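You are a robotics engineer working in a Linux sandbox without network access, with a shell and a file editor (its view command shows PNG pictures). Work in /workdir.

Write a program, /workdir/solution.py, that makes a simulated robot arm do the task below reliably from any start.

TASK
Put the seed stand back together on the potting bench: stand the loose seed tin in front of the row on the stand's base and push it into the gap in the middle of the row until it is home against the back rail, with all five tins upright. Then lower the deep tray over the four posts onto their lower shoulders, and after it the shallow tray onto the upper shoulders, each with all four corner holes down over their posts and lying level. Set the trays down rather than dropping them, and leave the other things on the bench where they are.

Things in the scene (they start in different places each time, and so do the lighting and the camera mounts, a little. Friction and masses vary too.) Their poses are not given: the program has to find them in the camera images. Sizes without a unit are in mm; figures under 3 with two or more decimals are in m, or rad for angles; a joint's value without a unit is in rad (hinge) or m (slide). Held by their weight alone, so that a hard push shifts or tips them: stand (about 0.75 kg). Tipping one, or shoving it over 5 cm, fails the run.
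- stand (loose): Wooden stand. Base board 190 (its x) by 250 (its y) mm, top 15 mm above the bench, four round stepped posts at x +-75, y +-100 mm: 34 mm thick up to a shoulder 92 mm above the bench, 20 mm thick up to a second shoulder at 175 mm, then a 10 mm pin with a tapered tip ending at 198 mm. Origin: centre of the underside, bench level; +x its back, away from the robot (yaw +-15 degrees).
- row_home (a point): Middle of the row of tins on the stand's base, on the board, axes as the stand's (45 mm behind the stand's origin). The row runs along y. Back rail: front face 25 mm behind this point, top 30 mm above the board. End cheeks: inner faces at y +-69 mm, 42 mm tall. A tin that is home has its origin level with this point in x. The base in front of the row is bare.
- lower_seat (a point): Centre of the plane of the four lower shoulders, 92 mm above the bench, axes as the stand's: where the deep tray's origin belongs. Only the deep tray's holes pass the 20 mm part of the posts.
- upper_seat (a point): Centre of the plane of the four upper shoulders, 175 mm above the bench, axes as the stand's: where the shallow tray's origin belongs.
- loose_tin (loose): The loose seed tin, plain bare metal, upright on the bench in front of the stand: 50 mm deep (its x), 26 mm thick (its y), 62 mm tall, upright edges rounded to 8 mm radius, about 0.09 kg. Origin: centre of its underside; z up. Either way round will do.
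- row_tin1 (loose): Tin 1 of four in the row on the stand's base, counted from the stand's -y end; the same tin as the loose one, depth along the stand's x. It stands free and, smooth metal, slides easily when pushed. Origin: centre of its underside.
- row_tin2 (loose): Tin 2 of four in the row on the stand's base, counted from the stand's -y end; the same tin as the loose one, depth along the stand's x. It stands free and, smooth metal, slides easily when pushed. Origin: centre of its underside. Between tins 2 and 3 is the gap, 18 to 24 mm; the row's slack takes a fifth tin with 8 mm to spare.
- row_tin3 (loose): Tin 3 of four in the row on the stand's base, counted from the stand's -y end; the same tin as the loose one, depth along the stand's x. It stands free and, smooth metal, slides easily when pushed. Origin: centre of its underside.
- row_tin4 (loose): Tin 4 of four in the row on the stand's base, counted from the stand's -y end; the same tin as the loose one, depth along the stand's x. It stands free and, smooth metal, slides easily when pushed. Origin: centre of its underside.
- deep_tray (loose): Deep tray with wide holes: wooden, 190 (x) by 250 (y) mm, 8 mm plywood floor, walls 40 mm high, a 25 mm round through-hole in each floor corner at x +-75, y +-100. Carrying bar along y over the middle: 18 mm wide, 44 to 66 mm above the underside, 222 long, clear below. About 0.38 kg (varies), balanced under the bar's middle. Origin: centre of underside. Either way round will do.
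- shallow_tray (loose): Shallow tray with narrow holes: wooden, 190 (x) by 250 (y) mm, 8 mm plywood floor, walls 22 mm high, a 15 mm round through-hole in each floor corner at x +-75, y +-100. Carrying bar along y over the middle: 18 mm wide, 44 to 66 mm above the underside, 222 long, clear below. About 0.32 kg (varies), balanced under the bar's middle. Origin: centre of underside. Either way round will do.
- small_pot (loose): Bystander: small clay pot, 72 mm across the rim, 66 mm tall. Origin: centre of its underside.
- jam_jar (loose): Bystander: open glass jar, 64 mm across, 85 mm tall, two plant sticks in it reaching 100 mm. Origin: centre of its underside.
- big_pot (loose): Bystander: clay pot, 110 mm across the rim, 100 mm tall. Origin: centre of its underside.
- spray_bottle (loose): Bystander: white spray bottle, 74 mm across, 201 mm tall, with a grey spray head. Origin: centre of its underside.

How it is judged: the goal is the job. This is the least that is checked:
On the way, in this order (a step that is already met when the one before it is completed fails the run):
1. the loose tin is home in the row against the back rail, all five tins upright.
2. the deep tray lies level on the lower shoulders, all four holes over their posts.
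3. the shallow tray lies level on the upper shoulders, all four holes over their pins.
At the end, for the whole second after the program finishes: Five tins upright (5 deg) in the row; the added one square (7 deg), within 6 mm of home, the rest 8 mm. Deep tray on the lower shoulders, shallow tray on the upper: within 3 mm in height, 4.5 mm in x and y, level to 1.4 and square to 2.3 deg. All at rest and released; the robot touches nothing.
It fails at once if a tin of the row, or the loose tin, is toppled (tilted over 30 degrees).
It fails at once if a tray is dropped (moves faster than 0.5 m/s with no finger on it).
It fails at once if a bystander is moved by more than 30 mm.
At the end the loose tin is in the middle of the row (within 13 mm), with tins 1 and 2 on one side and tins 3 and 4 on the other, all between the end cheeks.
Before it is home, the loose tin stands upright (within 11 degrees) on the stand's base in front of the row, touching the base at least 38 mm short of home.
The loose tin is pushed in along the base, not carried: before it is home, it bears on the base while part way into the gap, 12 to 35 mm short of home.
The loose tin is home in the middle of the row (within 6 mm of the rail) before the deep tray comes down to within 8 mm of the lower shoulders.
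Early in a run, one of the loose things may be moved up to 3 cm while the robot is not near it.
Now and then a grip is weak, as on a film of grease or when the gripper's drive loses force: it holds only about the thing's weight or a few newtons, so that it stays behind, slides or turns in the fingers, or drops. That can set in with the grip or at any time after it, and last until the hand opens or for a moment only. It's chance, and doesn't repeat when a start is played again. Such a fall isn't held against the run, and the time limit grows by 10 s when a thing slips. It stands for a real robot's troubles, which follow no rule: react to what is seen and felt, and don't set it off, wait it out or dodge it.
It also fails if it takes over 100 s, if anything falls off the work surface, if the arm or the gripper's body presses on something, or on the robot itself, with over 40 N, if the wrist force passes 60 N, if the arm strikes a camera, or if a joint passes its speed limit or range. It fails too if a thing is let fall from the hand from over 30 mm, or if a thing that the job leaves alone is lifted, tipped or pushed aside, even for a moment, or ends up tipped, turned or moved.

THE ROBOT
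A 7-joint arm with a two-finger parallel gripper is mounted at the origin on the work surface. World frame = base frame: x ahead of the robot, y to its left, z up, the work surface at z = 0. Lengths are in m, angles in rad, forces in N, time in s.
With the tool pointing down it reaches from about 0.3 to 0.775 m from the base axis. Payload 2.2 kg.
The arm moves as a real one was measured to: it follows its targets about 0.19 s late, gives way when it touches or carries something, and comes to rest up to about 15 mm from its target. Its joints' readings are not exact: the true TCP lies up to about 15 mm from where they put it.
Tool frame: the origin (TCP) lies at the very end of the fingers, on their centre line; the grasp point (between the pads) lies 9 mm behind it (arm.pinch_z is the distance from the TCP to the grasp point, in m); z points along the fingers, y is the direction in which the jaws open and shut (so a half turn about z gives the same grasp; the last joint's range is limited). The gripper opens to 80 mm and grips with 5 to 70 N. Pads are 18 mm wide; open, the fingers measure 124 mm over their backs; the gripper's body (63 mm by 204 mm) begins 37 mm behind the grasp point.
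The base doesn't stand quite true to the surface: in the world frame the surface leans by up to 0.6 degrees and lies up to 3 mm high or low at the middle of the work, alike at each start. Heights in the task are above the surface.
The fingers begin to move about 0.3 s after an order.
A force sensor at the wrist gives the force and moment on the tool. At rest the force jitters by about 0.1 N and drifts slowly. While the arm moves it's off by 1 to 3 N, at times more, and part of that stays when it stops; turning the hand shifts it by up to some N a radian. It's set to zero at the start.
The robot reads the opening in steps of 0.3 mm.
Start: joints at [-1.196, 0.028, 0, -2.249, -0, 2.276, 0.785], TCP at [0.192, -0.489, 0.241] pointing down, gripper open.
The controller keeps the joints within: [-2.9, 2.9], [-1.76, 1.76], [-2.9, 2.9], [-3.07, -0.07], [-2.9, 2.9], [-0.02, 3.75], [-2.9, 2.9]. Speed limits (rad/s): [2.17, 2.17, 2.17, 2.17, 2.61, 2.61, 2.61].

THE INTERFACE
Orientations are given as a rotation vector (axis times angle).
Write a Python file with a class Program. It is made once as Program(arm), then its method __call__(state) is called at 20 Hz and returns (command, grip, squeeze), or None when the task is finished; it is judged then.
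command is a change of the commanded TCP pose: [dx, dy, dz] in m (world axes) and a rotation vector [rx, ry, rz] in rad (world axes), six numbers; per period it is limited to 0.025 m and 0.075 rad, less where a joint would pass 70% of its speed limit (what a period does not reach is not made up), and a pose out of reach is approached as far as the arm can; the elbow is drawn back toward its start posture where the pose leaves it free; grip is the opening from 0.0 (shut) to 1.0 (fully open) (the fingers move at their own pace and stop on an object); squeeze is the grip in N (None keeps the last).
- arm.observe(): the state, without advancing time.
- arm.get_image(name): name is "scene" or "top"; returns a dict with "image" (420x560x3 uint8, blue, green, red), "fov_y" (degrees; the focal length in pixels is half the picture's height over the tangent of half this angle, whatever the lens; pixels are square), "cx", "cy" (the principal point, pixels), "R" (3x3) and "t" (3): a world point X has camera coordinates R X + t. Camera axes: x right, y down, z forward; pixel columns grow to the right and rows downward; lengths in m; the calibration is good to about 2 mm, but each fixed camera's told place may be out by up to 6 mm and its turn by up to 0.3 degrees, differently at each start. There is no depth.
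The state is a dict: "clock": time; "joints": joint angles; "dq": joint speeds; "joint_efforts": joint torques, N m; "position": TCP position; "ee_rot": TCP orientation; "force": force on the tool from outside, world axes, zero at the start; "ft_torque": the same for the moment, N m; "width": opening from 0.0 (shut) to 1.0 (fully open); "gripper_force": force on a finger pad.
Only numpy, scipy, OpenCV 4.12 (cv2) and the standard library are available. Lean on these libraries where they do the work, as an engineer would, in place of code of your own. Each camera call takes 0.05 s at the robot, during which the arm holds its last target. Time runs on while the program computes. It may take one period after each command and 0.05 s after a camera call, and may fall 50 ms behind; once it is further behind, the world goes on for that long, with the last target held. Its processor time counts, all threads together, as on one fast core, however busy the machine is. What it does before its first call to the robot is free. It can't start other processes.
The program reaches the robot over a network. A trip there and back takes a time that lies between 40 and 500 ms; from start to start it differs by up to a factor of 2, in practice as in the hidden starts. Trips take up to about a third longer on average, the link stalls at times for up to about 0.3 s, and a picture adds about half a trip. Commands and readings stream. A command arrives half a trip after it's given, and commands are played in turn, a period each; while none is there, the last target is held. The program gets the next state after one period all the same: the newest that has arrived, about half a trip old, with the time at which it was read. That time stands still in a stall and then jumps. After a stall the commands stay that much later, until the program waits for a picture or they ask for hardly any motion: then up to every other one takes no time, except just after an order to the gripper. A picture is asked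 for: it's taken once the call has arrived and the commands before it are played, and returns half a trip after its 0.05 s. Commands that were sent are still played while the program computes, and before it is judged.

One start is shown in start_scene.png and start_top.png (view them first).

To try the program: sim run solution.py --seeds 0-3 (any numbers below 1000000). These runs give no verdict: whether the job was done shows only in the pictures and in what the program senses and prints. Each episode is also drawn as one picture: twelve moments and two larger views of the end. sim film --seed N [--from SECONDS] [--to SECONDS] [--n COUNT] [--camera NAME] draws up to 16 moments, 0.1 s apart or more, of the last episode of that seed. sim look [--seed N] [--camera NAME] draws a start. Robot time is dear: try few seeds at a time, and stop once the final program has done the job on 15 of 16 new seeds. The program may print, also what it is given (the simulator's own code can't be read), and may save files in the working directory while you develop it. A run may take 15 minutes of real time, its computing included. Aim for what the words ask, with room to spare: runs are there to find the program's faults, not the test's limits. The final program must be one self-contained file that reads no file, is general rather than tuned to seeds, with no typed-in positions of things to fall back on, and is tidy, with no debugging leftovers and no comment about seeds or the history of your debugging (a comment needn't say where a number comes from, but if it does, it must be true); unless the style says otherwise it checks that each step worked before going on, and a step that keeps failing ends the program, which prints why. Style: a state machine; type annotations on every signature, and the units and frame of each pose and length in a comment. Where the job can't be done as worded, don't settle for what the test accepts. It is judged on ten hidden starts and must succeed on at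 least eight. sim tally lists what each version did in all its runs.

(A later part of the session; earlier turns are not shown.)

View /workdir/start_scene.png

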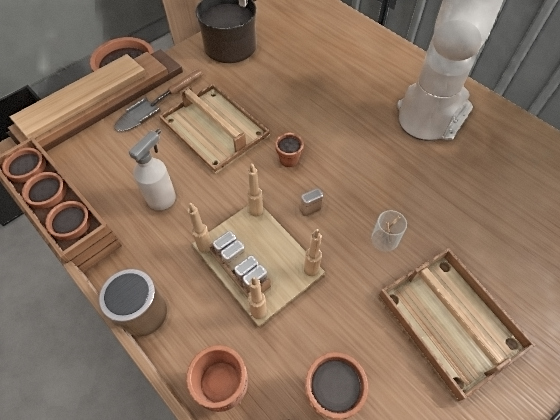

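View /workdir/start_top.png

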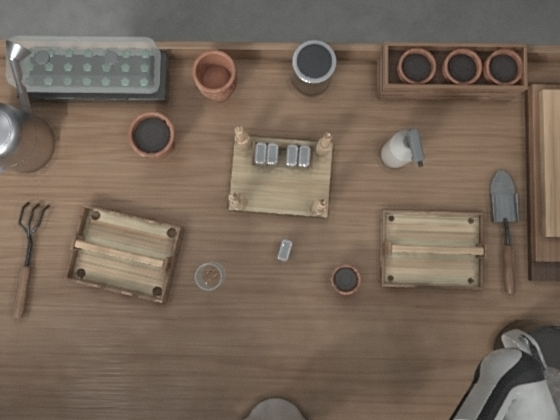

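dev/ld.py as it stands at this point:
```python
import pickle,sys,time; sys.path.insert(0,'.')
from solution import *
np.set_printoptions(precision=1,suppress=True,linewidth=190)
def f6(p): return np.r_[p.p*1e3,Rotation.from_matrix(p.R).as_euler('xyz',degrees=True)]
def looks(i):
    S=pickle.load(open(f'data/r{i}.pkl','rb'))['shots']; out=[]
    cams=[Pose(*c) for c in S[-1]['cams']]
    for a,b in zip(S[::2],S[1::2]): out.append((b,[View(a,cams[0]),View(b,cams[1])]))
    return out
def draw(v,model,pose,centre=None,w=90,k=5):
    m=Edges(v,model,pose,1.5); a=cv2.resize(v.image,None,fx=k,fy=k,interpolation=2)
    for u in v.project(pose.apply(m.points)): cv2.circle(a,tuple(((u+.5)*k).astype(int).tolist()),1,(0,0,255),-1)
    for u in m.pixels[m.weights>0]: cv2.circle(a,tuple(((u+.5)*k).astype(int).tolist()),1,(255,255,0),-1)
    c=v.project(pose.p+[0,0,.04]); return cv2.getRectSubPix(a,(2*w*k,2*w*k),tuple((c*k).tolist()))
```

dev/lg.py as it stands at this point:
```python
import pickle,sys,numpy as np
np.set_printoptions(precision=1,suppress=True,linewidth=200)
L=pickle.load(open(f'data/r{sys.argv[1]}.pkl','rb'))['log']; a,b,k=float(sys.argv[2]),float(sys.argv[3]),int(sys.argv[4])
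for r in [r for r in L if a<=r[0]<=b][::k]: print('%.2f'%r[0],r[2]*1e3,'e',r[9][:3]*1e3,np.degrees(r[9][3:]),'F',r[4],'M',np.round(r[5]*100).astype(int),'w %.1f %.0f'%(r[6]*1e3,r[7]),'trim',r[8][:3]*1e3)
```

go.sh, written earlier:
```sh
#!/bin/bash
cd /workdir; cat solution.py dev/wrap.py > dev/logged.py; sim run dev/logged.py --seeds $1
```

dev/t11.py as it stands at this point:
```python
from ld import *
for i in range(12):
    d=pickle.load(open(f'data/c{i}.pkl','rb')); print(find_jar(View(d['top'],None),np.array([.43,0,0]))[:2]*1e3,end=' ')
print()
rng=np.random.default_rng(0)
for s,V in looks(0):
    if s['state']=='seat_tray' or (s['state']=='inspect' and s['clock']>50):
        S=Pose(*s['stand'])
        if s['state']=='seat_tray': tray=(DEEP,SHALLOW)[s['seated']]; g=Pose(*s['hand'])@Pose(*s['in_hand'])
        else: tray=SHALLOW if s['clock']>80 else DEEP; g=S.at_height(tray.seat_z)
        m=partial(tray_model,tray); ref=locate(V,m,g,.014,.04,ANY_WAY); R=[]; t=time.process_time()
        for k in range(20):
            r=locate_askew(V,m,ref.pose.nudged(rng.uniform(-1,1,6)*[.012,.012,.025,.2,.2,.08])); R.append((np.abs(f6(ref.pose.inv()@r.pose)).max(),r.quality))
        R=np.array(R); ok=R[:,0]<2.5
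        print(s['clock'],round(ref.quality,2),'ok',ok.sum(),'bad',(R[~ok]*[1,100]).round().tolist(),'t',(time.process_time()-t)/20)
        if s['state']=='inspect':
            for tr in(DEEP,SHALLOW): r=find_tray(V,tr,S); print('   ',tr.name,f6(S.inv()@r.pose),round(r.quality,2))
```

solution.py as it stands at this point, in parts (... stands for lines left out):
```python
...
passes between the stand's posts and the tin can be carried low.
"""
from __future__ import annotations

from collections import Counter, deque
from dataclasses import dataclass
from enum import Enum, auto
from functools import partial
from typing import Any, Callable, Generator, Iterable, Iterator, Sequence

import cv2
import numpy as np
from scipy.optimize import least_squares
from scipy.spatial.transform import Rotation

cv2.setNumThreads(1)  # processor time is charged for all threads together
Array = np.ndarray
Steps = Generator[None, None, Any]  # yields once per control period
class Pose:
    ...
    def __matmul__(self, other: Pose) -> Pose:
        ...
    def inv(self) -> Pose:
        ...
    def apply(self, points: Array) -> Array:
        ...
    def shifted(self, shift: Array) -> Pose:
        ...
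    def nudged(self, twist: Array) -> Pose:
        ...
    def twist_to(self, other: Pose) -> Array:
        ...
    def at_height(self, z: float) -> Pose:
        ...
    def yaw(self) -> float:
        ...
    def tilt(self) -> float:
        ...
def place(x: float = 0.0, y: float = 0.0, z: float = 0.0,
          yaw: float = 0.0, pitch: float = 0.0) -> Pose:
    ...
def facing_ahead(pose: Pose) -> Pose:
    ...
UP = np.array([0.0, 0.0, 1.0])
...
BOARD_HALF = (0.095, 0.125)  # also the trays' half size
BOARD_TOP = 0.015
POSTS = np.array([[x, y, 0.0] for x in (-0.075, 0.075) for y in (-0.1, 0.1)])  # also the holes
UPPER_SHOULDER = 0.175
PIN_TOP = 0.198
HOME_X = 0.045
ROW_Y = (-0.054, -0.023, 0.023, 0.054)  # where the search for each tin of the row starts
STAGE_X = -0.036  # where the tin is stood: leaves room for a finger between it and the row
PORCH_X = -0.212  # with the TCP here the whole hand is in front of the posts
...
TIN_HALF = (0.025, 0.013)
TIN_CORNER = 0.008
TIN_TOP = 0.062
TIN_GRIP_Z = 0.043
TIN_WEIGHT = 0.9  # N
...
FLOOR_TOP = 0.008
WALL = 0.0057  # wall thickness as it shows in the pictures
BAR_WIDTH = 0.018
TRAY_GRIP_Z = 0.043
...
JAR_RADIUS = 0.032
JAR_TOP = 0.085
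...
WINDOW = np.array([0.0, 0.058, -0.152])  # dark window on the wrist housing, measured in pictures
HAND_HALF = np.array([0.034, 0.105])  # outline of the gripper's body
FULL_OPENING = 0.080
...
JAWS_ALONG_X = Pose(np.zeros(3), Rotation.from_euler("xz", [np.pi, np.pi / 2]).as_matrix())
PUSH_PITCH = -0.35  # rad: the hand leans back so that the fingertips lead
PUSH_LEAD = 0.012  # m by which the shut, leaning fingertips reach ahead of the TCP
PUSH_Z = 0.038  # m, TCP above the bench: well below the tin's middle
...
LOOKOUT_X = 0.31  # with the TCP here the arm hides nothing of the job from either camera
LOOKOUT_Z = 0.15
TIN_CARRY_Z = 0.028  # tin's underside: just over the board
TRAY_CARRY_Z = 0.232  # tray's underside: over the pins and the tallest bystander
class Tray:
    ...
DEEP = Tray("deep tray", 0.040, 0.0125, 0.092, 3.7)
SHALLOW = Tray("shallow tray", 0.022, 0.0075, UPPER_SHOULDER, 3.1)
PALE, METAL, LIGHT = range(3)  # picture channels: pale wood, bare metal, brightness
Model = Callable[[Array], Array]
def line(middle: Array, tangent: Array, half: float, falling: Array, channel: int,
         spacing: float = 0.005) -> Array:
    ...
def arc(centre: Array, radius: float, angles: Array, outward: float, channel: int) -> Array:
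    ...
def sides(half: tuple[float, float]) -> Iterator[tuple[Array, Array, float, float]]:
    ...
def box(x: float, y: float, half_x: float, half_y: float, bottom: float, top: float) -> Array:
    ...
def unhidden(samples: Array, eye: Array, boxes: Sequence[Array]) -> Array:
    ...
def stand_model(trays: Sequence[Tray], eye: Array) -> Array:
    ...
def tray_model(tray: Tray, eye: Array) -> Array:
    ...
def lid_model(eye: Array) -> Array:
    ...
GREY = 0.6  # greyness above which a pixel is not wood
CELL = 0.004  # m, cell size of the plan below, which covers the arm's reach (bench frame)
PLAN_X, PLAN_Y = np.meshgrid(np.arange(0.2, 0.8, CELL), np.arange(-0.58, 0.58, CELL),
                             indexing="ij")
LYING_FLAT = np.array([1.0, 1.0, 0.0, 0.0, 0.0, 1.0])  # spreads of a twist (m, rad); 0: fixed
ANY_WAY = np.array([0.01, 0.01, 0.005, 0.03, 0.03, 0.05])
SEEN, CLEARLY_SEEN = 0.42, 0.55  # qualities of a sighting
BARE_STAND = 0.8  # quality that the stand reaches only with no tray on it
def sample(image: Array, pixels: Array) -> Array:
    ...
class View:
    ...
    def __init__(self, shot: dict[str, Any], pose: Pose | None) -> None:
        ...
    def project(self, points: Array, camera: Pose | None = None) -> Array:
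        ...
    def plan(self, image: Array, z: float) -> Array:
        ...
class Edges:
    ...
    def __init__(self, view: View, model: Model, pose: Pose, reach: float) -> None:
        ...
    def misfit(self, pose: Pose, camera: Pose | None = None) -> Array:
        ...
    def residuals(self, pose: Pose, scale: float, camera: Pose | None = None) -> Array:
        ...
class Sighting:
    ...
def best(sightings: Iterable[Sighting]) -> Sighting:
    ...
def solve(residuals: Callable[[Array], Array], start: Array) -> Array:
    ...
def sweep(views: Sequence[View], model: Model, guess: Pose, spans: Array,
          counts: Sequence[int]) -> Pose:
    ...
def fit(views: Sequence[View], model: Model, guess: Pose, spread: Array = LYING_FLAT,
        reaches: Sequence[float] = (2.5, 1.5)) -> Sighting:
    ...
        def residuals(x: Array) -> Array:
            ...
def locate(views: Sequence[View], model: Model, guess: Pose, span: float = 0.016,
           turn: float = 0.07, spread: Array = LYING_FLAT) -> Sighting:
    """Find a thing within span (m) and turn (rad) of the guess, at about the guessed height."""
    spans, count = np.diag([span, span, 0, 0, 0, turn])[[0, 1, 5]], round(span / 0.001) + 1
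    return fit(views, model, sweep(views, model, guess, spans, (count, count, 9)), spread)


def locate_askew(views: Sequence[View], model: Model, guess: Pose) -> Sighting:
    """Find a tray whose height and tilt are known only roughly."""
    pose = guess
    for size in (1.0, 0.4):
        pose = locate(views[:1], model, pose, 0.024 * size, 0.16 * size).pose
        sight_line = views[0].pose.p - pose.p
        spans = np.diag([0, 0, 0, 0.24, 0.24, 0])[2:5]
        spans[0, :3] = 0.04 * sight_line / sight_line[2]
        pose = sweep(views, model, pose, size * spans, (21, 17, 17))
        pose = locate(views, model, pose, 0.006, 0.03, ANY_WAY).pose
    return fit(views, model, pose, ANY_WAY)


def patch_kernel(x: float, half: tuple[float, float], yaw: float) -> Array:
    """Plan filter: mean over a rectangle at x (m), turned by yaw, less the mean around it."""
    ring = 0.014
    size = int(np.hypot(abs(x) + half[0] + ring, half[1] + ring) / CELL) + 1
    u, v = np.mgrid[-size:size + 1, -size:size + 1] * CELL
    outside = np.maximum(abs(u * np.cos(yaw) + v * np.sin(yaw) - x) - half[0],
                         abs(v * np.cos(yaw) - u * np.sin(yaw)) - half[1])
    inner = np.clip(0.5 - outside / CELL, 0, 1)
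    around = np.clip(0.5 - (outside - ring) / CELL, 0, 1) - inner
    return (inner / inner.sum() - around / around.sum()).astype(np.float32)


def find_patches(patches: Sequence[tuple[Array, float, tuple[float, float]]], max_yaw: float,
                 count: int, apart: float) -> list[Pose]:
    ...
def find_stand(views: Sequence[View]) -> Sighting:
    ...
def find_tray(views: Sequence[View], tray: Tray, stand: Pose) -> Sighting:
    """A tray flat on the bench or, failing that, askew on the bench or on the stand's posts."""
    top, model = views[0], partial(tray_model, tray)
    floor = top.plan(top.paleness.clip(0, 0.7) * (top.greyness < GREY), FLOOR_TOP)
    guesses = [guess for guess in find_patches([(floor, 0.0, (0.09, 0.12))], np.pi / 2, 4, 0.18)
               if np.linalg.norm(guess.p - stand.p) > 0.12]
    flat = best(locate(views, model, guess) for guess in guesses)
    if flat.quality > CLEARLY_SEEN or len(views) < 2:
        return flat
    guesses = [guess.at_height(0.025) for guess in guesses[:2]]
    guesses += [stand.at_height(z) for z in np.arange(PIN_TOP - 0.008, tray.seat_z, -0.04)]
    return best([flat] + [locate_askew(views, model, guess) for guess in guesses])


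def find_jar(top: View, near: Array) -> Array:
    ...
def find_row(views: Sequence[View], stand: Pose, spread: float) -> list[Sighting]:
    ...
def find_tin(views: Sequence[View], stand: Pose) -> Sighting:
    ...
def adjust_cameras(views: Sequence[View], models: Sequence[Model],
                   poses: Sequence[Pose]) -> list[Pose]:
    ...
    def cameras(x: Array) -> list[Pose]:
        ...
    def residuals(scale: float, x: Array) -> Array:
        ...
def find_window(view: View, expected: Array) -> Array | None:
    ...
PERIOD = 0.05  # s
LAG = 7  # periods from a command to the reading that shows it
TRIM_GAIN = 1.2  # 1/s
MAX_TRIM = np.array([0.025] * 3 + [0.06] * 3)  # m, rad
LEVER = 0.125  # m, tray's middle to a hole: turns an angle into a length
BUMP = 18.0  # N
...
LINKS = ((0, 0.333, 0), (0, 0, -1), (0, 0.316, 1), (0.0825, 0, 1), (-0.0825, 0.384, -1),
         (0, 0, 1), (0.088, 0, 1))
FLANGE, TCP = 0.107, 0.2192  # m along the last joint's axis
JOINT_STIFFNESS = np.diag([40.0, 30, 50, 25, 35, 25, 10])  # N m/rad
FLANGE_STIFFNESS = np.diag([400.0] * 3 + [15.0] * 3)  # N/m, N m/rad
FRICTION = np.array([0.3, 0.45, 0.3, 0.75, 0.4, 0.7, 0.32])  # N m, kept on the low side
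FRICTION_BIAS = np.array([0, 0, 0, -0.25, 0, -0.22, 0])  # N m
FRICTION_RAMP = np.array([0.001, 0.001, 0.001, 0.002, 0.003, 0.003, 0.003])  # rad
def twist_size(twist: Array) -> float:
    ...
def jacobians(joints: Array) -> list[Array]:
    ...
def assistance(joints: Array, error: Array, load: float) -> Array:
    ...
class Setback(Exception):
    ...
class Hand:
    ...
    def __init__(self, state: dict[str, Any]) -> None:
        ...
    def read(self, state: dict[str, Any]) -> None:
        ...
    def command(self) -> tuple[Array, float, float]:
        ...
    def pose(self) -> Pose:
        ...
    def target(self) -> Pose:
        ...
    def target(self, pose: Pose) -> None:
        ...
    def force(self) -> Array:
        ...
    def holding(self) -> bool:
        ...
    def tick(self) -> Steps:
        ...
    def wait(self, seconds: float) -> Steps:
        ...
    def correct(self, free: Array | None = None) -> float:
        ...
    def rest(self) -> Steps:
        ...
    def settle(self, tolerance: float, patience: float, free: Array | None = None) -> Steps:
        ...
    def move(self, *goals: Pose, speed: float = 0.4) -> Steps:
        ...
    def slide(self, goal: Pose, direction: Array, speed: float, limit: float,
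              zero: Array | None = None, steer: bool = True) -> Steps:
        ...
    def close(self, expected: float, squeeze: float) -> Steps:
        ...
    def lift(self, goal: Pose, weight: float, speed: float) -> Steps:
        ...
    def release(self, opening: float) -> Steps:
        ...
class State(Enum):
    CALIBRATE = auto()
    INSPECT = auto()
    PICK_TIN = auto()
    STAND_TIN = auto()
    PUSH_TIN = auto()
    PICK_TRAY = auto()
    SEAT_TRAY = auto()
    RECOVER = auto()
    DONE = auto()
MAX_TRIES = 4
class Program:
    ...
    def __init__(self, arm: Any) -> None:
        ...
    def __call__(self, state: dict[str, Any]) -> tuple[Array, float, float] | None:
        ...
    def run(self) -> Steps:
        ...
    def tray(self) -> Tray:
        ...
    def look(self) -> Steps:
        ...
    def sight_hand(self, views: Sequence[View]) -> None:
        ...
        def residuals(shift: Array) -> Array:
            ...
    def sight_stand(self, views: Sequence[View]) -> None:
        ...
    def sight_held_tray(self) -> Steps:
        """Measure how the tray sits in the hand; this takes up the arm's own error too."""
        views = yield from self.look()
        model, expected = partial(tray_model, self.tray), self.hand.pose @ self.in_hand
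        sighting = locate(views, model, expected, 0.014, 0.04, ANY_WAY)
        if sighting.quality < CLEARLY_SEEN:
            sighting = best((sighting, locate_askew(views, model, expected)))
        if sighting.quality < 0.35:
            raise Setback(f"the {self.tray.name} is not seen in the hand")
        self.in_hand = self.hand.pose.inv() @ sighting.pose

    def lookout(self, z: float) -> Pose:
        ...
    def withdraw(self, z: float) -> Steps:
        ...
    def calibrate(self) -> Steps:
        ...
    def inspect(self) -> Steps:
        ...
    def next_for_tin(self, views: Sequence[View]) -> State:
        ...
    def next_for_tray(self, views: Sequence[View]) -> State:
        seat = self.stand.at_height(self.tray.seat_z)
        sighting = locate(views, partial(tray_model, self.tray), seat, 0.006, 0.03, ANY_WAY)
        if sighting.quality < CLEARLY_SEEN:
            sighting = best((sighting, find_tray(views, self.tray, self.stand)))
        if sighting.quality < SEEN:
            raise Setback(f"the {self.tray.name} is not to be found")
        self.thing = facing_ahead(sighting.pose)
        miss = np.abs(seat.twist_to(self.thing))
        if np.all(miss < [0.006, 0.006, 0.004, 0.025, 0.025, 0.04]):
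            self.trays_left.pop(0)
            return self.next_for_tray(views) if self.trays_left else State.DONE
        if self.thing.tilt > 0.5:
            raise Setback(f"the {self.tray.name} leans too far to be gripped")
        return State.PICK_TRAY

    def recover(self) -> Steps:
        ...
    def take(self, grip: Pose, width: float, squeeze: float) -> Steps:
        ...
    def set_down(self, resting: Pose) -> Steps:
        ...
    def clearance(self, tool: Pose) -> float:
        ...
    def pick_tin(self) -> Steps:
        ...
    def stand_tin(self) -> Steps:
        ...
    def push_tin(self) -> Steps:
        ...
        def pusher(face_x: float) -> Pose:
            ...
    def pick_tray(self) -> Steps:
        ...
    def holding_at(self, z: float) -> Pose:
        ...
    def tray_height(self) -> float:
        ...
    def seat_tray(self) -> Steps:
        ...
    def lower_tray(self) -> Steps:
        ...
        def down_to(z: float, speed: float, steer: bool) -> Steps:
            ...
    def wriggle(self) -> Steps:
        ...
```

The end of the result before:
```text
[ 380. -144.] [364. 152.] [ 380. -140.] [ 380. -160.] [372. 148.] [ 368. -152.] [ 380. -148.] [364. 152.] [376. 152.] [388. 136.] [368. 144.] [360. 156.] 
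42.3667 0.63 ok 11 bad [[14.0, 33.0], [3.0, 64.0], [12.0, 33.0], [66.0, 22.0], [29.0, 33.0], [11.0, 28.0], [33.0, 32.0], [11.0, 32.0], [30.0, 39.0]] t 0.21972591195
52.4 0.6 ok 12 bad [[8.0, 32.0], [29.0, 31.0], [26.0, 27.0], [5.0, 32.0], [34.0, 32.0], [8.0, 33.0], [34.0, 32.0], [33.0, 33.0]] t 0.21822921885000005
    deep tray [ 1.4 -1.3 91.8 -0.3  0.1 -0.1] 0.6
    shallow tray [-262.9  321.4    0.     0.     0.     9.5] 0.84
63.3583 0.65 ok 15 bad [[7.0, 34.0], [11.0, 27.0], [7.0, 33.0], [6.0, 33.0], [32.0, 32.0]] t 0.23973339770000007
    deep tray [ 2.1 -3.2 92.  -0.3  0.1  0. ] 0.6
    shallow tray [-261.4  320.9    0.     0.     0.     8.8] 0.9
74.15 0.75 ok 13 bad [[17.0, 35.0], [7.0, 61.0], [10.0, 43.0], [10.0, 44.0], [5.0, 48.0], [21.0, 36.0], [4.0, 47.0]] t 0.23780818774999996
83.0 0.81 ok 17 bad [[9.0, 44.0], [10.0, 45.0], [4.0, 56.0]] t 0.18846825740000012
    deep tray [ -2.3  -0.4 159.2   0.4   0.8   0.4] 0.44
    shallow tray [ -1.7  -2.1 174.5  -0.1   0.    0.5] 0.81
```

```bash
cd /workdir; python3 - <<'E'
s=open('solution.py').read()
i=s.index('def locate_askew('); j=s.index('def patch_kernel(')
s=s[:i]+'''def locate_askew(views: Sequence[View], model: Model, guesses: Sequence[Pose]) -> Sighting:
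    """Find a tray whose height and tilt are known only roughly, near one of the guesses."""
    sightings = []
    for lean, guess in product(((0, 0), (0.14, 0), (-0.14, 0), (0, 0.14), (0, -0.14)), guesses):
        pose = guess.nudged(np.r_[0.0, 0.0, 0.0, lean, 0.0])
        for size in (1.0, 0.4):
            pose = locate(views[:1], model, pose, 0.02 * size, 0.16 * size).pose
            sight_line = views[0].pose.p - pose.p
            spans = np.diag([0, 0, 0, 0.2, 0.2, 0])[2:5]
            spans[0, :3] = 0.04 * sight_line / sight_line[2]
            pose = sweep(views, model, pose, size * spans, (21, 13, 13))
            pose = locate(views, model, pose, 0.006, 0.03, ANY_WAY).pose
        sightings.append(fit(views, model, pose, ANY_WAY))
        if sightings[-1].quality > CLEARLY_SEEN:
            break
    return best(sightings)


'''+s[j:]
s=s.replace("from functools import partial\n","from functools import partial\nfrom itertools import product\n")
s=s.replace('''    guesses = [guess.at_height(0.025) for guess in guesses[:2]]
    guesses += [stand.at_height(z) for z in np.arange(PIN_TOP - 0.008, tray.seat_z, -0.04)]
    return best([flat] + [locate_askew(views, model, guess) for guess in guesses])''','''    on_posts = [stand.at_height(z) for z in np.arange(PIN_TOP - 0.015, tray.seat_z, -0.06)]
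    leaning = [guess.at_height(0.025) for guess in guesses[:2]]
    return best((flat, locate_askew(views, model, on_posts + leaning)))''')
s=s.replace('''        if sighting.quality < CLEARLY_SEEN:
            sighting = best((sighting, locate_askew(views, model, expected)))''','''        if sighting.quality < 0.48:
            sighting = best((sighting, locate_askew(views, model, [expected])))''')
open('solution.py','w').write(s)
E
sed -i 's/\[.012,.012,.025,.2,.2,.08\]))/[.012,.012,.025,.2,.2,.08])])/; s/locate_askew(V,m,ref/locate_askew(V,m,[ref/' dev/t11.py; python3 dev/t11.py | grep ok; dev/go.sh 1-2
```

```text
42.3667 0.63 ok 15 bad [[13.0, 33.0], [4.0, 58.0], [70.0, 33.0], [4.0, 60.0], [11.0, 57.0]] t 0.411319858
52.4 0.6 ok 20 bad [] t 0.37441064420000003
63.3583 0.65 ok 20 bad [] t 0.22440491345000008
74.15 0.75 ok 16 bad [[5.0, 48.0], [6.0, 64.0], [6.0, 64.0], [10.0, 49.0]] t 0.25067575914999995
83.0 0.81 ok 17 bad [[10.0, 44.0], [10.0, 44.0], [4.0, 56.0]] t 0.24438581715000005
seed 1: ran (93.2 s, 2.79 s of it while the program computed)
  peaks (forces smoothed over 0.04 s; joint_speed as a share of its limit): {'wrist_N': 5.42, 'joint_speed': 0.58}
  printed:
      0.0 CALIBRATE
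      4.5 INSPECT
      5.1    hand 2 [-5.  1. -4.]
      5.1 inspect stand [637.9  42.1  12.8] thing [-215.8  -24.4    0.     0.     0.    14.8] gap -0.6 -> PICK_TIN
      5.1 PICK_TIN
      7.1    hand 2 [-4.2  2.2 -2.9]
      8.1    settle 0.3s [ 1.  -0.2 -0.5] [-0.1 -0.2 -0. ] trim [ 0.7  0.3 -0.5]
    9.6 s, PICK_TIN: no firm grip (1 mm, 0 N).
      9.6 RECOVER
     12.3 INSPECT
     13.2    hand 2 [-4.8  1.3 -3.7]
     13.2 inspect stand [637.9  42.1  12.8] thing [-197.7  -43.9    0.     0.     0.    -5.2] gap -0.6 -> PICK_TIN
     13.2 PICK_TIN
     15.1    hand 2 [-4.7  2.5 -3.3]
     16.1    settle 0.3s [ 1.3 -0.1 -0.2] [-0.1 -0.2  0.1] trim [ 0.5  0.1 -0.3]
     16.9   tin in hand [ 0.1 -0.1 42.8  0.1  0.1 -0. ] clear 14 jar [368. 144.]
     16.9 STAND_TIN
     19.1    settle 0.4s [-1.4 -1.5  3.4] [ 0.  -0.3 -0.1] trim [-0.2 -0.8  1.3]
     22.6    settle 1.5s [0.  0.5 3. ] [ 0. -0. -0.] trim [ 0.8 -0.   0.6]
     23.5    contact v 0.02 short 19.8 dF [-1.5  0.3  4. ] at(stand) [-36.5  -1.1  59.6]
     25.7 INSPECT
     26.5    hand 2 [-4.9  1.3 -3.8]
     26.5 inspect stand [638.   42.1  12.8] thing [-37.6   1.7  15.    0.    0.    0. ] gap -0.6 -> PUSH_TIN
     26.5 PUSH_TIN
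     29.4    hand 2 [-5.4  1.3 -3.7]
     29.8    settle 0.3s [-1.2 -1.   0. ] [ 0.3 -0.  -0.4] trim [1.1 0.4 0.8]
     33.8    contact v 0.012 short 25.0 dF [-3.  -0.6  1.3] at(stand) [ 8.   0.4 37.2]
     35.4 INSPECT
     36.2    hand 2 [-5.   1.1 -3.9]
     36.2 inspect stand [638.2  42.1  12.8] thing [44.3 -0.7 15.   0.   0.  -5.8] gap -1.3 -> PUSH_TIN
     36.2 PUSH_TIN
     38.8    hand 2 [-4.5  1.3 -4. ]
     39.8    settle 1.0s [-1.5 -0.2  2.6] [ 0.2 -0.  -0.2] trim [1.1 0.5 0.9]
     41.2    contact v 0.012 short 24.2 dF [-3.3 -0.6  1.5] at(stand) [ 8.8  0.9 39.3]
     42.8 INSPECT
     43.6    hand 2 [-5.   1.2 -4. ]
     43.6 inspect stand [639.   42.2  12.8] thing [44.3 -0.6 15.   0.   0.  -5.4] gap -1.3 -> PUSH_TIN
     43.6 PUSH_TIN
     46.2    hand 2 [-4.6  1.6 -3.9]
     46.5    settle 0.4s [-1.2 -0.9  1.5] [-0. -0. -0.] trim [ 1.1  0.6 -0.7]
     47.9    contact v 0.012 short 24.1 dF [-3.4 -0.4  2. ] at(stand) [ 8.9  0.2 38.2]
     49.5 INSPECT
     50.2    hand 2 [-5.   1.2 -3.9]
     50.2 inspect stand [640.5  42.5  12.7] thing [44.2 -0.9 15.   0.   0.  -5.4] gap -1.3 -> PUSH_TIN
     50.2 PUSH_TIN
     52.9    hand 2 [-4.6  1.5 -4. ]
     53.9    settle 1.0s [-1.4 -0.4  2.3] [ 0.1  0.  -0.1] trim [1.2 0.1 0.8]
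     55.1    contact v 0.012 short 24.3 dF [-3.  -0.4  1.1] at(stand) [ 8.7  0.2 39.4]
     56.7 INSPECT
     57.5    hand 2 [-5.   1.2 -3.9]
     57.5    tin home [44.3 -1.3 -4.1] 0.57 [ 43.5 -54.1  -0.8] [ 44.7 -27.7  -0.1] [44.2 25.1 -4.4] [43.4 52.8 -1. ]
     57.5 inspect stand [640.9  42.6  12.8] thing [-289.2 -321.4    0.     0.     0.   -21.7] gap -1.3 -> PICK_TRAY
     57.5 PICK_TRAY
     60.4    hand 2 [-2.4  4.7 -3.1]
     62.0    settle 0.3s [ 0.1 -0.3  0.9] [-0.1 -0.2  0. ] trim [ 1.4 -1.9 -1.1]
     62.9 SEAT_TRAY
     67.1    held change [-2.9  1.8 -3.2 -0.1  0.9  0.6]
     68.7    settle 0.6s [0.2 0.8 2.4] [ 0.2 -0.1 -0.1] trim [ 1.   1.4 -1.1]
     72.2    contact v 0.022 short 34.3 dF [-0.3  0.4  5.3] at(stand) [  2.3  -1.9 136.5]
     74.7 INSPECT
     75.5    on seat? deep tray [-1.3 -0.8 -1.1 -0.8  0.4 -0.6] 0.58
     75.5 inspect stand [640.9  42.6  12.8] thing [-68.4 353.5   0.    0.    0.  -28.3] gap -1.3 -> PICK_TRAY
     75.5 PICK_TRAY
     78.5    hand 2 [-6.   1.7 -7.2]
     80.0    settle 0.3s [ 0.3  0.3 -0.1] [ 0.1 -0.1  0.2] trim [-0.7  4.2 -0.8]
     80.9 SEAT_TRAY
     84.9    held change [ 1.8 10.4 -0.2  0.7  0.9 -0. ]
     86.9    settle 1.0s [ 0.7 -0.8  1.5] [-0.2 -0.1  0. ] trim [ 1.3 -0.3 -0.8]
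     88.5    contact v 0.022 short 35.1 dF [-1.2  0.2  5. ] at(stand) [ -2.   -8.  217.5]
     90.9 INSPECT
     91.8    on seat? shallow tray [-0.3 -4.1 -0.8 -0.2  0.1 -0.4] 0.76
     91.8 inspect stand [640.9  42.6  12.8] thing [ -0.3  -4.1 174.2  -0.2   0.1  -0.4] gap -1.3 -> DONE
    Done after 91.8 s: tin home, both trays seated.
    saved 2
seed 2: ran (71.02 s, 2.23 s of it while the program computed)
  peaks (forces smoothed over 0.04 s; joint_speed as a share of its limit): {'wrist_N': 6.07, 'joint_speed': 0.61}
  printed:
      0.0 CALIBRATE
      4.1 INSPECT
      4.9    hand 2 [-4.5  1.1 -1.5]
      4.9 inspect stand [627.5 -16.2 -11.7] thing [-200.1  -22.     0.     0.     0.    27. ] gap -0.1 -> PICK_TIN
      4.9 PICK_TIN
      6.7    hand 2 [-4.6  1.2 -2.1]
      7.7    settle 0.3s [ 1.4  0.2 -0.9] [-0.1 -0.2  0. ] trim [ 0.3  0.5 -0.3]
      8.4   tin in hand [ 0.1 -0.1 42.5 -0.   0.2  0.1] clear 54 jar [ 376. -136.]
      8.4 STAND_TIN
     10.5    settle 0.0s [-0.6  0.4  2.9] [ 0.3 -0.3 -0.5] trim [ 0.2  0.6 -0.2]
     14.0    settle 1.5s [-0.2 -0.1  3.2] [ 0.1 -0.1 -0. ] trim [ 0.1 -0.1 -0.2]
     15.0    contact v 0.02 short 19.9 dF [-0.9  0.5  2.9] at(stand) [-35.9  -0.3  59.4]
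     17.1 INSPECT
     18.1    hand 2 [-4.6  1.3 -1.9]
     18.1 inspect stand [627.5 -16.2 -11.7] thing [-40.6   2.   15.    0.    0.   -0.4] gap -0.2 -> PUSH_TIN
     18.1 PUSH_TIN
     21.0    hand 2 [-3.7  1.3 -1.4]
     21.4    settle 0.4s [-0.1  1.6  0.7] [-0.3 -0.1  0. ] trim [0.2 0.6 0.3]
     26.0    contact v 0.012 short 21.9 dF [-3.4 -0.3  1.9] at(stand) [11.1  0.9 37.2]
     27.5 INSPECT
     28.3    hand 2 [-4.5  1.4 -1.7]
     28.3 inspect stand [627.5 -16.2 -11.7] thing [44.2  0.6 15.   0.   0.  -5.4] gap -0.4 -> PUSH_TIN
     28.3 PUSH_TIN
     30.9    hand 2 [-4.8  2.  -2.6]
     31.9    settle 1.0s [-0.  -0.7  2.4] [-0.1  0.1  0.1] trim [0.2 0.4 0.8]
     33.4    contact v 0.012 short 23.1 dF [-3.2  0.3  1.4] at(stand) [ 9.9  1.  38.9]
     34.9 INSPECT
     35.8    hand 2 [-4.5  1.6 -1.9]
     35.8    tin home [44.3  0.7 -4.9] 0.54 [ 43.9 -53.6  -1.7] [ 44.3 -27.1   3.2] [44.2 26.3 -4.6] [44.  53.3  0.2]
     35.8 inspect stand [627.5 -16.2 -11.7] thing [-120.6 -365.9    0.     0.     0.    19.5] gap -0.4 -> PICK_TRAY
     35.8 PICK_TRAY
     39.2    hand 2 [-2.6  4.  -3.9]
     40.7    settle 0.3s [ 0.1 -0.8  1.2] [-0.3  0.   0.1] trim [ 0.8 -3.4 -1.2]
     41.7 SEAT_TRAY
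     46.1    held change [-5.2  0.3 -1.8  0.5  1.3  0.4]
     47.3    settle 0.3s [0.4 0.7 1.6] [ 0.1 -0.2 -0.1] trim [ 1.4 -0.7 -1.2]
     50.9    contact v 0.022 short 34.9 dF [-1.9  0.2  5.6] at(stand) [  4.9  -1.5 134.7]
     53.3 INSPECT
     54.0    on seat? deep tray [-0.6 -1.9 -0.6  0.1  0.6 -0.3] 0.66
     54.0 inspect stand [627.5 -16.2 -11.7] thing [-263.3  352.4    0.     0.     0.    27.2] gap -0.4 -> PICK_TRAY
     54.0 PICK_TRAY
     56.7    hand 1 [-4.   2.  -4.8]
     58.3    settle 0.3s [0.6 0.5 0.2] [ 0.1 -0.1  0.3] trim [-0.6  3.4 -0.8]
     59.2 SEAT_TRAY
     63.5    held change [-2.6  7.1 -1.   1.1  0.4  0.4]
     64.9    settle 0.5s [ 0.3 -1.   0. ] [-0.1 -0.2  0.1] trim [ 1.2 -0.  -0.8]
     66.5    contact v 0.022 short 34.5 dF [-0.7  0.1  4.9] at(stand) [  2.3  -4.4 217.9]
     68.8 INSPECT
     69.6    on seat? shallow tray [-1.4 -0.8 -1.  -0.1  0.3 -0.1] 0.7
     69.6 inspect stand [627.5 -16.2 -11.7] thing [ -1.4  -0.8 174.   -0.1   0.3  -0.1] gap -0.4 -> DONE
    Done after 69.6 s: tin home, both trays seated.
    saved 1
seed 1 drawn, picture: /workdir/pics/film_19_1.png
seed 2 drawn, picture: /workdir/pics/film_19_2.png
2 run
```

```bash
cd /workdir; cat > dev/t12.py <<'E'
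from ld import *
def crop(v,p,w=45,k=5):
    a=cv2.resize(v.image,None,fx=k,fy=k,interpolation=2); return cv2.getRectSubPix(a,(2*w*k,2*w*k),tuple((v.project(p)*k).tolist()))
L=looks(2); r1=[];r2=[]
for s,V in L[:4]: r1.append(crop(V[0],np.array([.44,0,.06]))); r2.append(crop(V[1],np.array([.44,0,.06]))); print(s['clock'],s['state'])
r3=[]
for i in (2,1):
    L=[x for x in looks(i) if x[0]['state']=='inspect']; k=2 if i==2 else 1
    for s,V in L[k:k+2]: r3.append(crop(V[1],Pose(*s['stand']).apply(np.array([.02,0,.07])),45,5))
cv2.imwrite('pics/a.png',np.vstack([np.hstack(r) for r in (r1,r2,r3)]))
E
python3 dev/t12.py;  python3 dev/lg.py 1 13 16.5 3; python3 dev/lg.py 1 21.3 26.3 4
```

View /workdir/pics/a.png

```text
0.2583 calibrate
4.7667 inspect
6.7 pick_tin
12.8 inspect
13.02 [592.5  -9.   67.3] e [-0.2 -0.1  3.2] [ 0.1 -0.1 -0. ] F [-0.6  0.  -0.4] M [-5 -1  0] w 49.5 30 trim [ 0.3  0.1 -3.6]
13.17 [592.5  -9.   67.3] e [-0.2 -0.1  3.2] [ 0.1 -0.1 -0. ] F [-0.6  0.2 -0.3] M [-3  0  0] w 49.5 30 trim [ 0.3  0.1 -3. ]
13.32 [592.5  -9.   67.3] e [-0.2 -0.1  3.2] [ 0.1 -0.1 -0. ] F [-0.5  0.3 -0.6] M [-4  0  0] w 49.5 30 trim [ 0.2  0.  -2.4]
13.47 [592.5  -9.   67.3] e [-0.2 -0.1  3.2] [ 0.1 -0.1 -0. ] F [-0.7  0.2 -0.7] M [-4  0  1] w 49.5 30 trim [ 0.2  0.  -1.9]
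13.62 [592.5  -9.   67.3] e [-0.2 -0.1  3.2] [ 0.1 -0.1 -0. ] F [-0.5  0.2 -0.4] M [-4  0  0] w 49.5 30 trim [ 0.2 -0.  -1.3]
13.76 [592.5  -9.   67.3] e [-0.2 -0.1  3.2] [ 0.1 -0.1 -0. ] F [-0.5  0.1 -0.5] M [-5 -1  0] w 49.5 30 trim [ 0.1 -0.  -0.7]
13.91 [592.5  -9.   67.3] e [-0.2 -0.1  3.2] [ 0.1 -0.1 -0. ] F [-0.6  0.2 -0.6] M [-3  0  0] w 49.5 30 trim [ 0.1 -0.1 -0.2]
14.07 [592.5  -9.   67.4] e [-0.2 -0.1  0.1] [ 0.1 -0.1 -0. ] F [-0.4  0.1 -0.6] M [-4 -1  0] w 49.5 30 trim [ 0.1 -0.1 -0.2]
14.22 [592.6  -9.   67.6] e [-0.3 -0.1 -3.1] [ 0.1 -0.  -0. ] F [-0.5  0.3 -0.8] M [-4  1  1] w 49.5 30 trim [ 0.  -0.1 -0.2]
14.37 [592.6  -9.1  67.6] e [-0.3 -0.1 -6.1] [ 0. -0. -0.] F [-0.4  0.4 -0.7] M [-4  1  1] w 49.5 30 trim [-0.  -0.1 -0.2]
14.52 [592.4  -9.2  66.9] e [-0.1  0.1 -8.4] [ 0.  -0.1  0. ] F [-0.4  0.2 -0.7] M [-4  0  0] w 49.5 30 trim [-0.1 -0.1 -0.2]
14.67 [592.2  -9.2  64.5] e [ 0.1  0.1 -8.9] [ 0.  -0.1  0. ] F [ 0.   0.8 -0.1] M [-4  0  1] w 49.5 30 trim [-0.1 -0.1 -0.2]
14.82 [591.9  -9.2  61.1] e [ 0.4  0.  -8.6] [ 0.  -0.1  0. ] F [-0.7  0.2 -0.7] M [-4  0  0] w 49.5 30 trim [-0.  -0.1 -0.2]
14.97 [592.2  -9.2  59.4] e [ 0.1  0.1 -9.9] [ 0. -0.  0.] F [-1.7  0.8  3.3] M [ 8 28  0] w 49.5 30 trim [ 0.1 -0.1 -0.2]
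15.12 [592.4  -9.2  59.4] e [-0.1  0.   0. ] [ 0.  0. -0.] F [-2.1  0.8  3.9] M [ 1 33  0] w 49.5 30 trim [ 0.1 -0.1 -0.2]
15.27 [592.4  -9.2  59.4] e [-0.2  0.   0. ] [ 0.   0.1 -0. ] F [-1.1  0.4  2. ] M [-5 14  0] w 49.5 30 trim [ 0.1 -0.1 -0.2]
15.42 [592.4  -9.2  59.4] e [-0.2  0.   0. ] [ 0.   0.1 -0. ] F [-0.3  0.4  0.3] M [-4 -2  1] w 50.3 0 trim [ 0.1 -0.1 -0.2]
15.57 [592.4  -9.2  59.4] e [-0.2  0.   1.4] [ 0.   0.1 -0. ] F [-0.5  0.7  0.5] M [-5 -1  1] w 62.6 0 trim [ 0.1 -0.1 -0.2]
15.72 [592.4  -9.2  59.4] e [-0.2  0.  17.4] [ 0.   0.1 -0. ] F [-0.3  0.2  0.4] M [-5 -2  0] w 65.9 0 trim [ 0.1 -0.1 -0.2]
15.87 [592.3  -9.2  60.1] e [-2.3  0.5 38. ] [ 0.  0. -0.] F [-0.7  0.8 -0.3] M [-4  0  1] w 65.9 0 trim [ 0.1 -0.1 -0.2]
16.02 [592.4  -9.2  69.1] e [-23.3   4.8  41.4] [-0.  -0.2 -0. ] F [-0.3 -0.3 -0.4] M [-3  1  0] w 65.9 0 trim [ 0.1 -0.1 -0.2]
16.17 [592.6  -9.2  89.2] e [-61.4  12.7  27.1] [ 0.  -0.2 -0. ] F [ 0.3  0.2 -0. ] M [-5 -9  0] w 65.9 0 trim [ 0.1 -0.1 -0.2]
16.32 [579.9  -7.6 105.2] e [-97.   21.1  18.5] [ 0.  -0.1 -0. ] F [ 0.7 -0.   1. ] M [-8 -9  1] w 65.9 0 trim [ 0.1 -0.1 -0.2]
16.47 [548.2  -0.2 110. ] e [-117.6   24.6   21.7] [-0.  -0.3 -0. ] F [ 0.6 -1.1 -0.2] M [ -6 -10   0] w 65.9 0 trim [ 0.1 -0.1 -0.2]
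21.32 [536.3   2.4  37.3] e [-0.3  1.5  0.7] [-0.3 -0.1  0.3] F [-0.4  0.6 -0.1] M [10 51  2] w 0.5 0 trim [0.2 0.5 0.3]
21.52 [535.9   1.7  37.2] e [5.2 1.1 0.8] [-0.2 -0.1 -0.1] F [-0.5  0.2 -0.1] M [ 7 52  1] w 0.5 0 trim [0.3 1.1 0.5]
21.73 [538.6   2.7  38.6] e [ 8.  -1.1 -0.6] [-0.4  0.1  0.7] F [-0.6  0.3  0. ] M [10 53 -1] w 0.5 0 trim [0.4 1.4 0.5]
21.93 [543.3   3.2  40.6] e [ 8.7 -2.7 -2.6] [ 0.1  0.1 -0.3] F [-0.4  0.3  0. ] M [10 52  1] w 0.5 0 trim [0.3 1.3 0.1]
22.12 [548.3   2.3  41.3] e [ 9.2 -3.  -3.3] [ 0.3  0.1 -0.6] F [-0.4  0.2  0.3] M [10 51  1] w 0.5 0 trim [ 0.3  1.  -0.7]
22.32 [553.9   0.7  40.6] e [ 9.1 -2.5 -2.6] [ 0.2  0.1 -0.2] F [-0.4  0.1  0.4] M [ 9 51  0] w 0.5 0 trim [ 0.3  0.8 -1.4]
22.52 [559.   -0.4  39.7] e [ 9.5 -2.5 -1.7] [ 0.2  0.  -0.2] F [-0.8  0.2 -0.1] M [11 56  1] w 0.5 0 trim [ 0.2  0.7 -1.9]
22.73 [564.3  -1.9  39.1] e [ 9.7 -2.2 -1.1] [ 0.2 -0.  -0.2] F [-0.9  0.5  0.3] M [10 55  0] w 0.5 0 trim [ 0.2  0.6 -2.2]
22.93 [569.8  -3.2  38.8] e [ 9.7 -2.  -0.8] [ 0.1 -0.  -0.1] F [-0.8  0.3  0. ] M [10 56  0] w 0.5 0 trim [ 0.2  0.6 -2.4]
23.12 [575.2  -4.3  38.5] e [ 9.7 -2.  -0.5] [ 0.1 -0.  -0.1] F [-1.2  0.2  0.7] M [11 56  1] w 0.5 0 trim [ 0.2  0.6 -2.5]
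23.32 [580.7  -5.4  38.4] e [ 9.8 -2.  -0.4] [ 0.1 -0.  -0.1] F [-0.8  0.5 -0. ] M [10 54  0] w 0.5 0 trim [ 0.2  0.6 -2.6]
23.52 [586.1  -6.6  38.3] e [ 9.8 -2.  -0.3] [ 0.1 -0.  -0.1] F [-1.1  0.2  0.3] M [10 55  0] w 0.5 0 trim [ 0.2  0.6 -2.7]
23.73 [591.5  -7.7  38.2] e [ 9.9 -2.  -0.2] [ 0. -0. -0.] F [-1.   0.2  0.2] M [ 9 55  0] w 0.5 0 trim [ 0.2  0.6 -2.8]
23.93 [596.8  -8.8  38.1] e [10.1 -2.  -0.1] [ 0.  -0.1 -0. ] F [-1.4  0.2  0.3] M [10 62  0] w 0.5 0 trim [ 0.2  0.7 -2.8]
24.12 [601.9  -9.8  38.1] e [10.4 -2.2 -0.1] [ 0.  -0.1 -0. ] F [-0.5  0.5  0.4] M [10 58  0] w 0.5 0 trim [ 0.2  0.7 -2.8]
24.32 [607.5 -11.   38.2] e [10.3 -2.1 -0.2] [ 0. -0.  0.] F [-1.   0.4  0.3] M [10 59  0] w 0.5 0 trim [ 0.2  0.7 -2.9]
24.52 [612.4 -12.1  38. ] e [10.9 -2.2 -0. ] [ 0. -0.  0.] F [-1.1  0.1  0.1] M [10 60  0] w 0.5 0 trim [ 0.2  0.7 -2.9]
24.73 [617.2 -13.   38. ] e [11.6 -2.4  0. ] [ 0. -0.  0.] F [-1.1  0.2  0.1] M [10 61 -1] w 0.5 0 trim [ 0.2  0.7 -2.9]
24.93 [622.5 -14.1  38.1] e [11.8 -2.4 -0.1] [ 0.  -0.1  0. ] F [-1.   0.5  0.2] M [ 9 60  0] w 0.5 0 trim [ 0.2  0.7 -2.9]
25.12 [628.  -15.3  38.1] e [ 9.2 -1.8 -0.1] [ 0. -0.  0.] F [-0.8  0.6  0. ] M [ 7 61 -1] w 0.5 0 trim [ 0.2  0.7 -2.9]
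25.32 [633.2 -16.7  38. ] e [ 6.4 -1.  -0. ] [ 0. -0.  0.] F [-1.   0.3 -0.4] M [ 8 57 -1] w 0.5 0 trim [ 0.2  0.8 -2.9]
25.52 [636.3 -17.2  37.7] e [ 5.7 -0.9  0.3] [ 0.  0. -0.] F [-1.   0.3  0.4] M [ 7 58 -2] w 0.5 0 trim [ 0.2  0.8 -2.9]
25.73 [638.5 -17.5  37.4] e [ 5.9 -1.1  0.6] [ 0. -0. -0.] F [-3.1  0.6  1.3] M [15 91 -1] w 0.5 1 trim [ 0.3  0.9 -2.8]
25.93 [638.5 -17.5  37.2] e [ 8.1 -1.6  0.8] [ 0.  -0.3 -0. ] F [-3.7  0.6  1.8] M [ 12 107  -4] w 0.5 2 trim [ 0.3  0.9 -2.6]
26.12 [638.6 -17.5  37.2] e [-8.   1.7  4.8] [-0.  -0.3  0. ] F [-5.8  0.6  2.6] M [ 15 136  -5] w 0.5 3 trim [ 0.3  0.9 -2.6]
```

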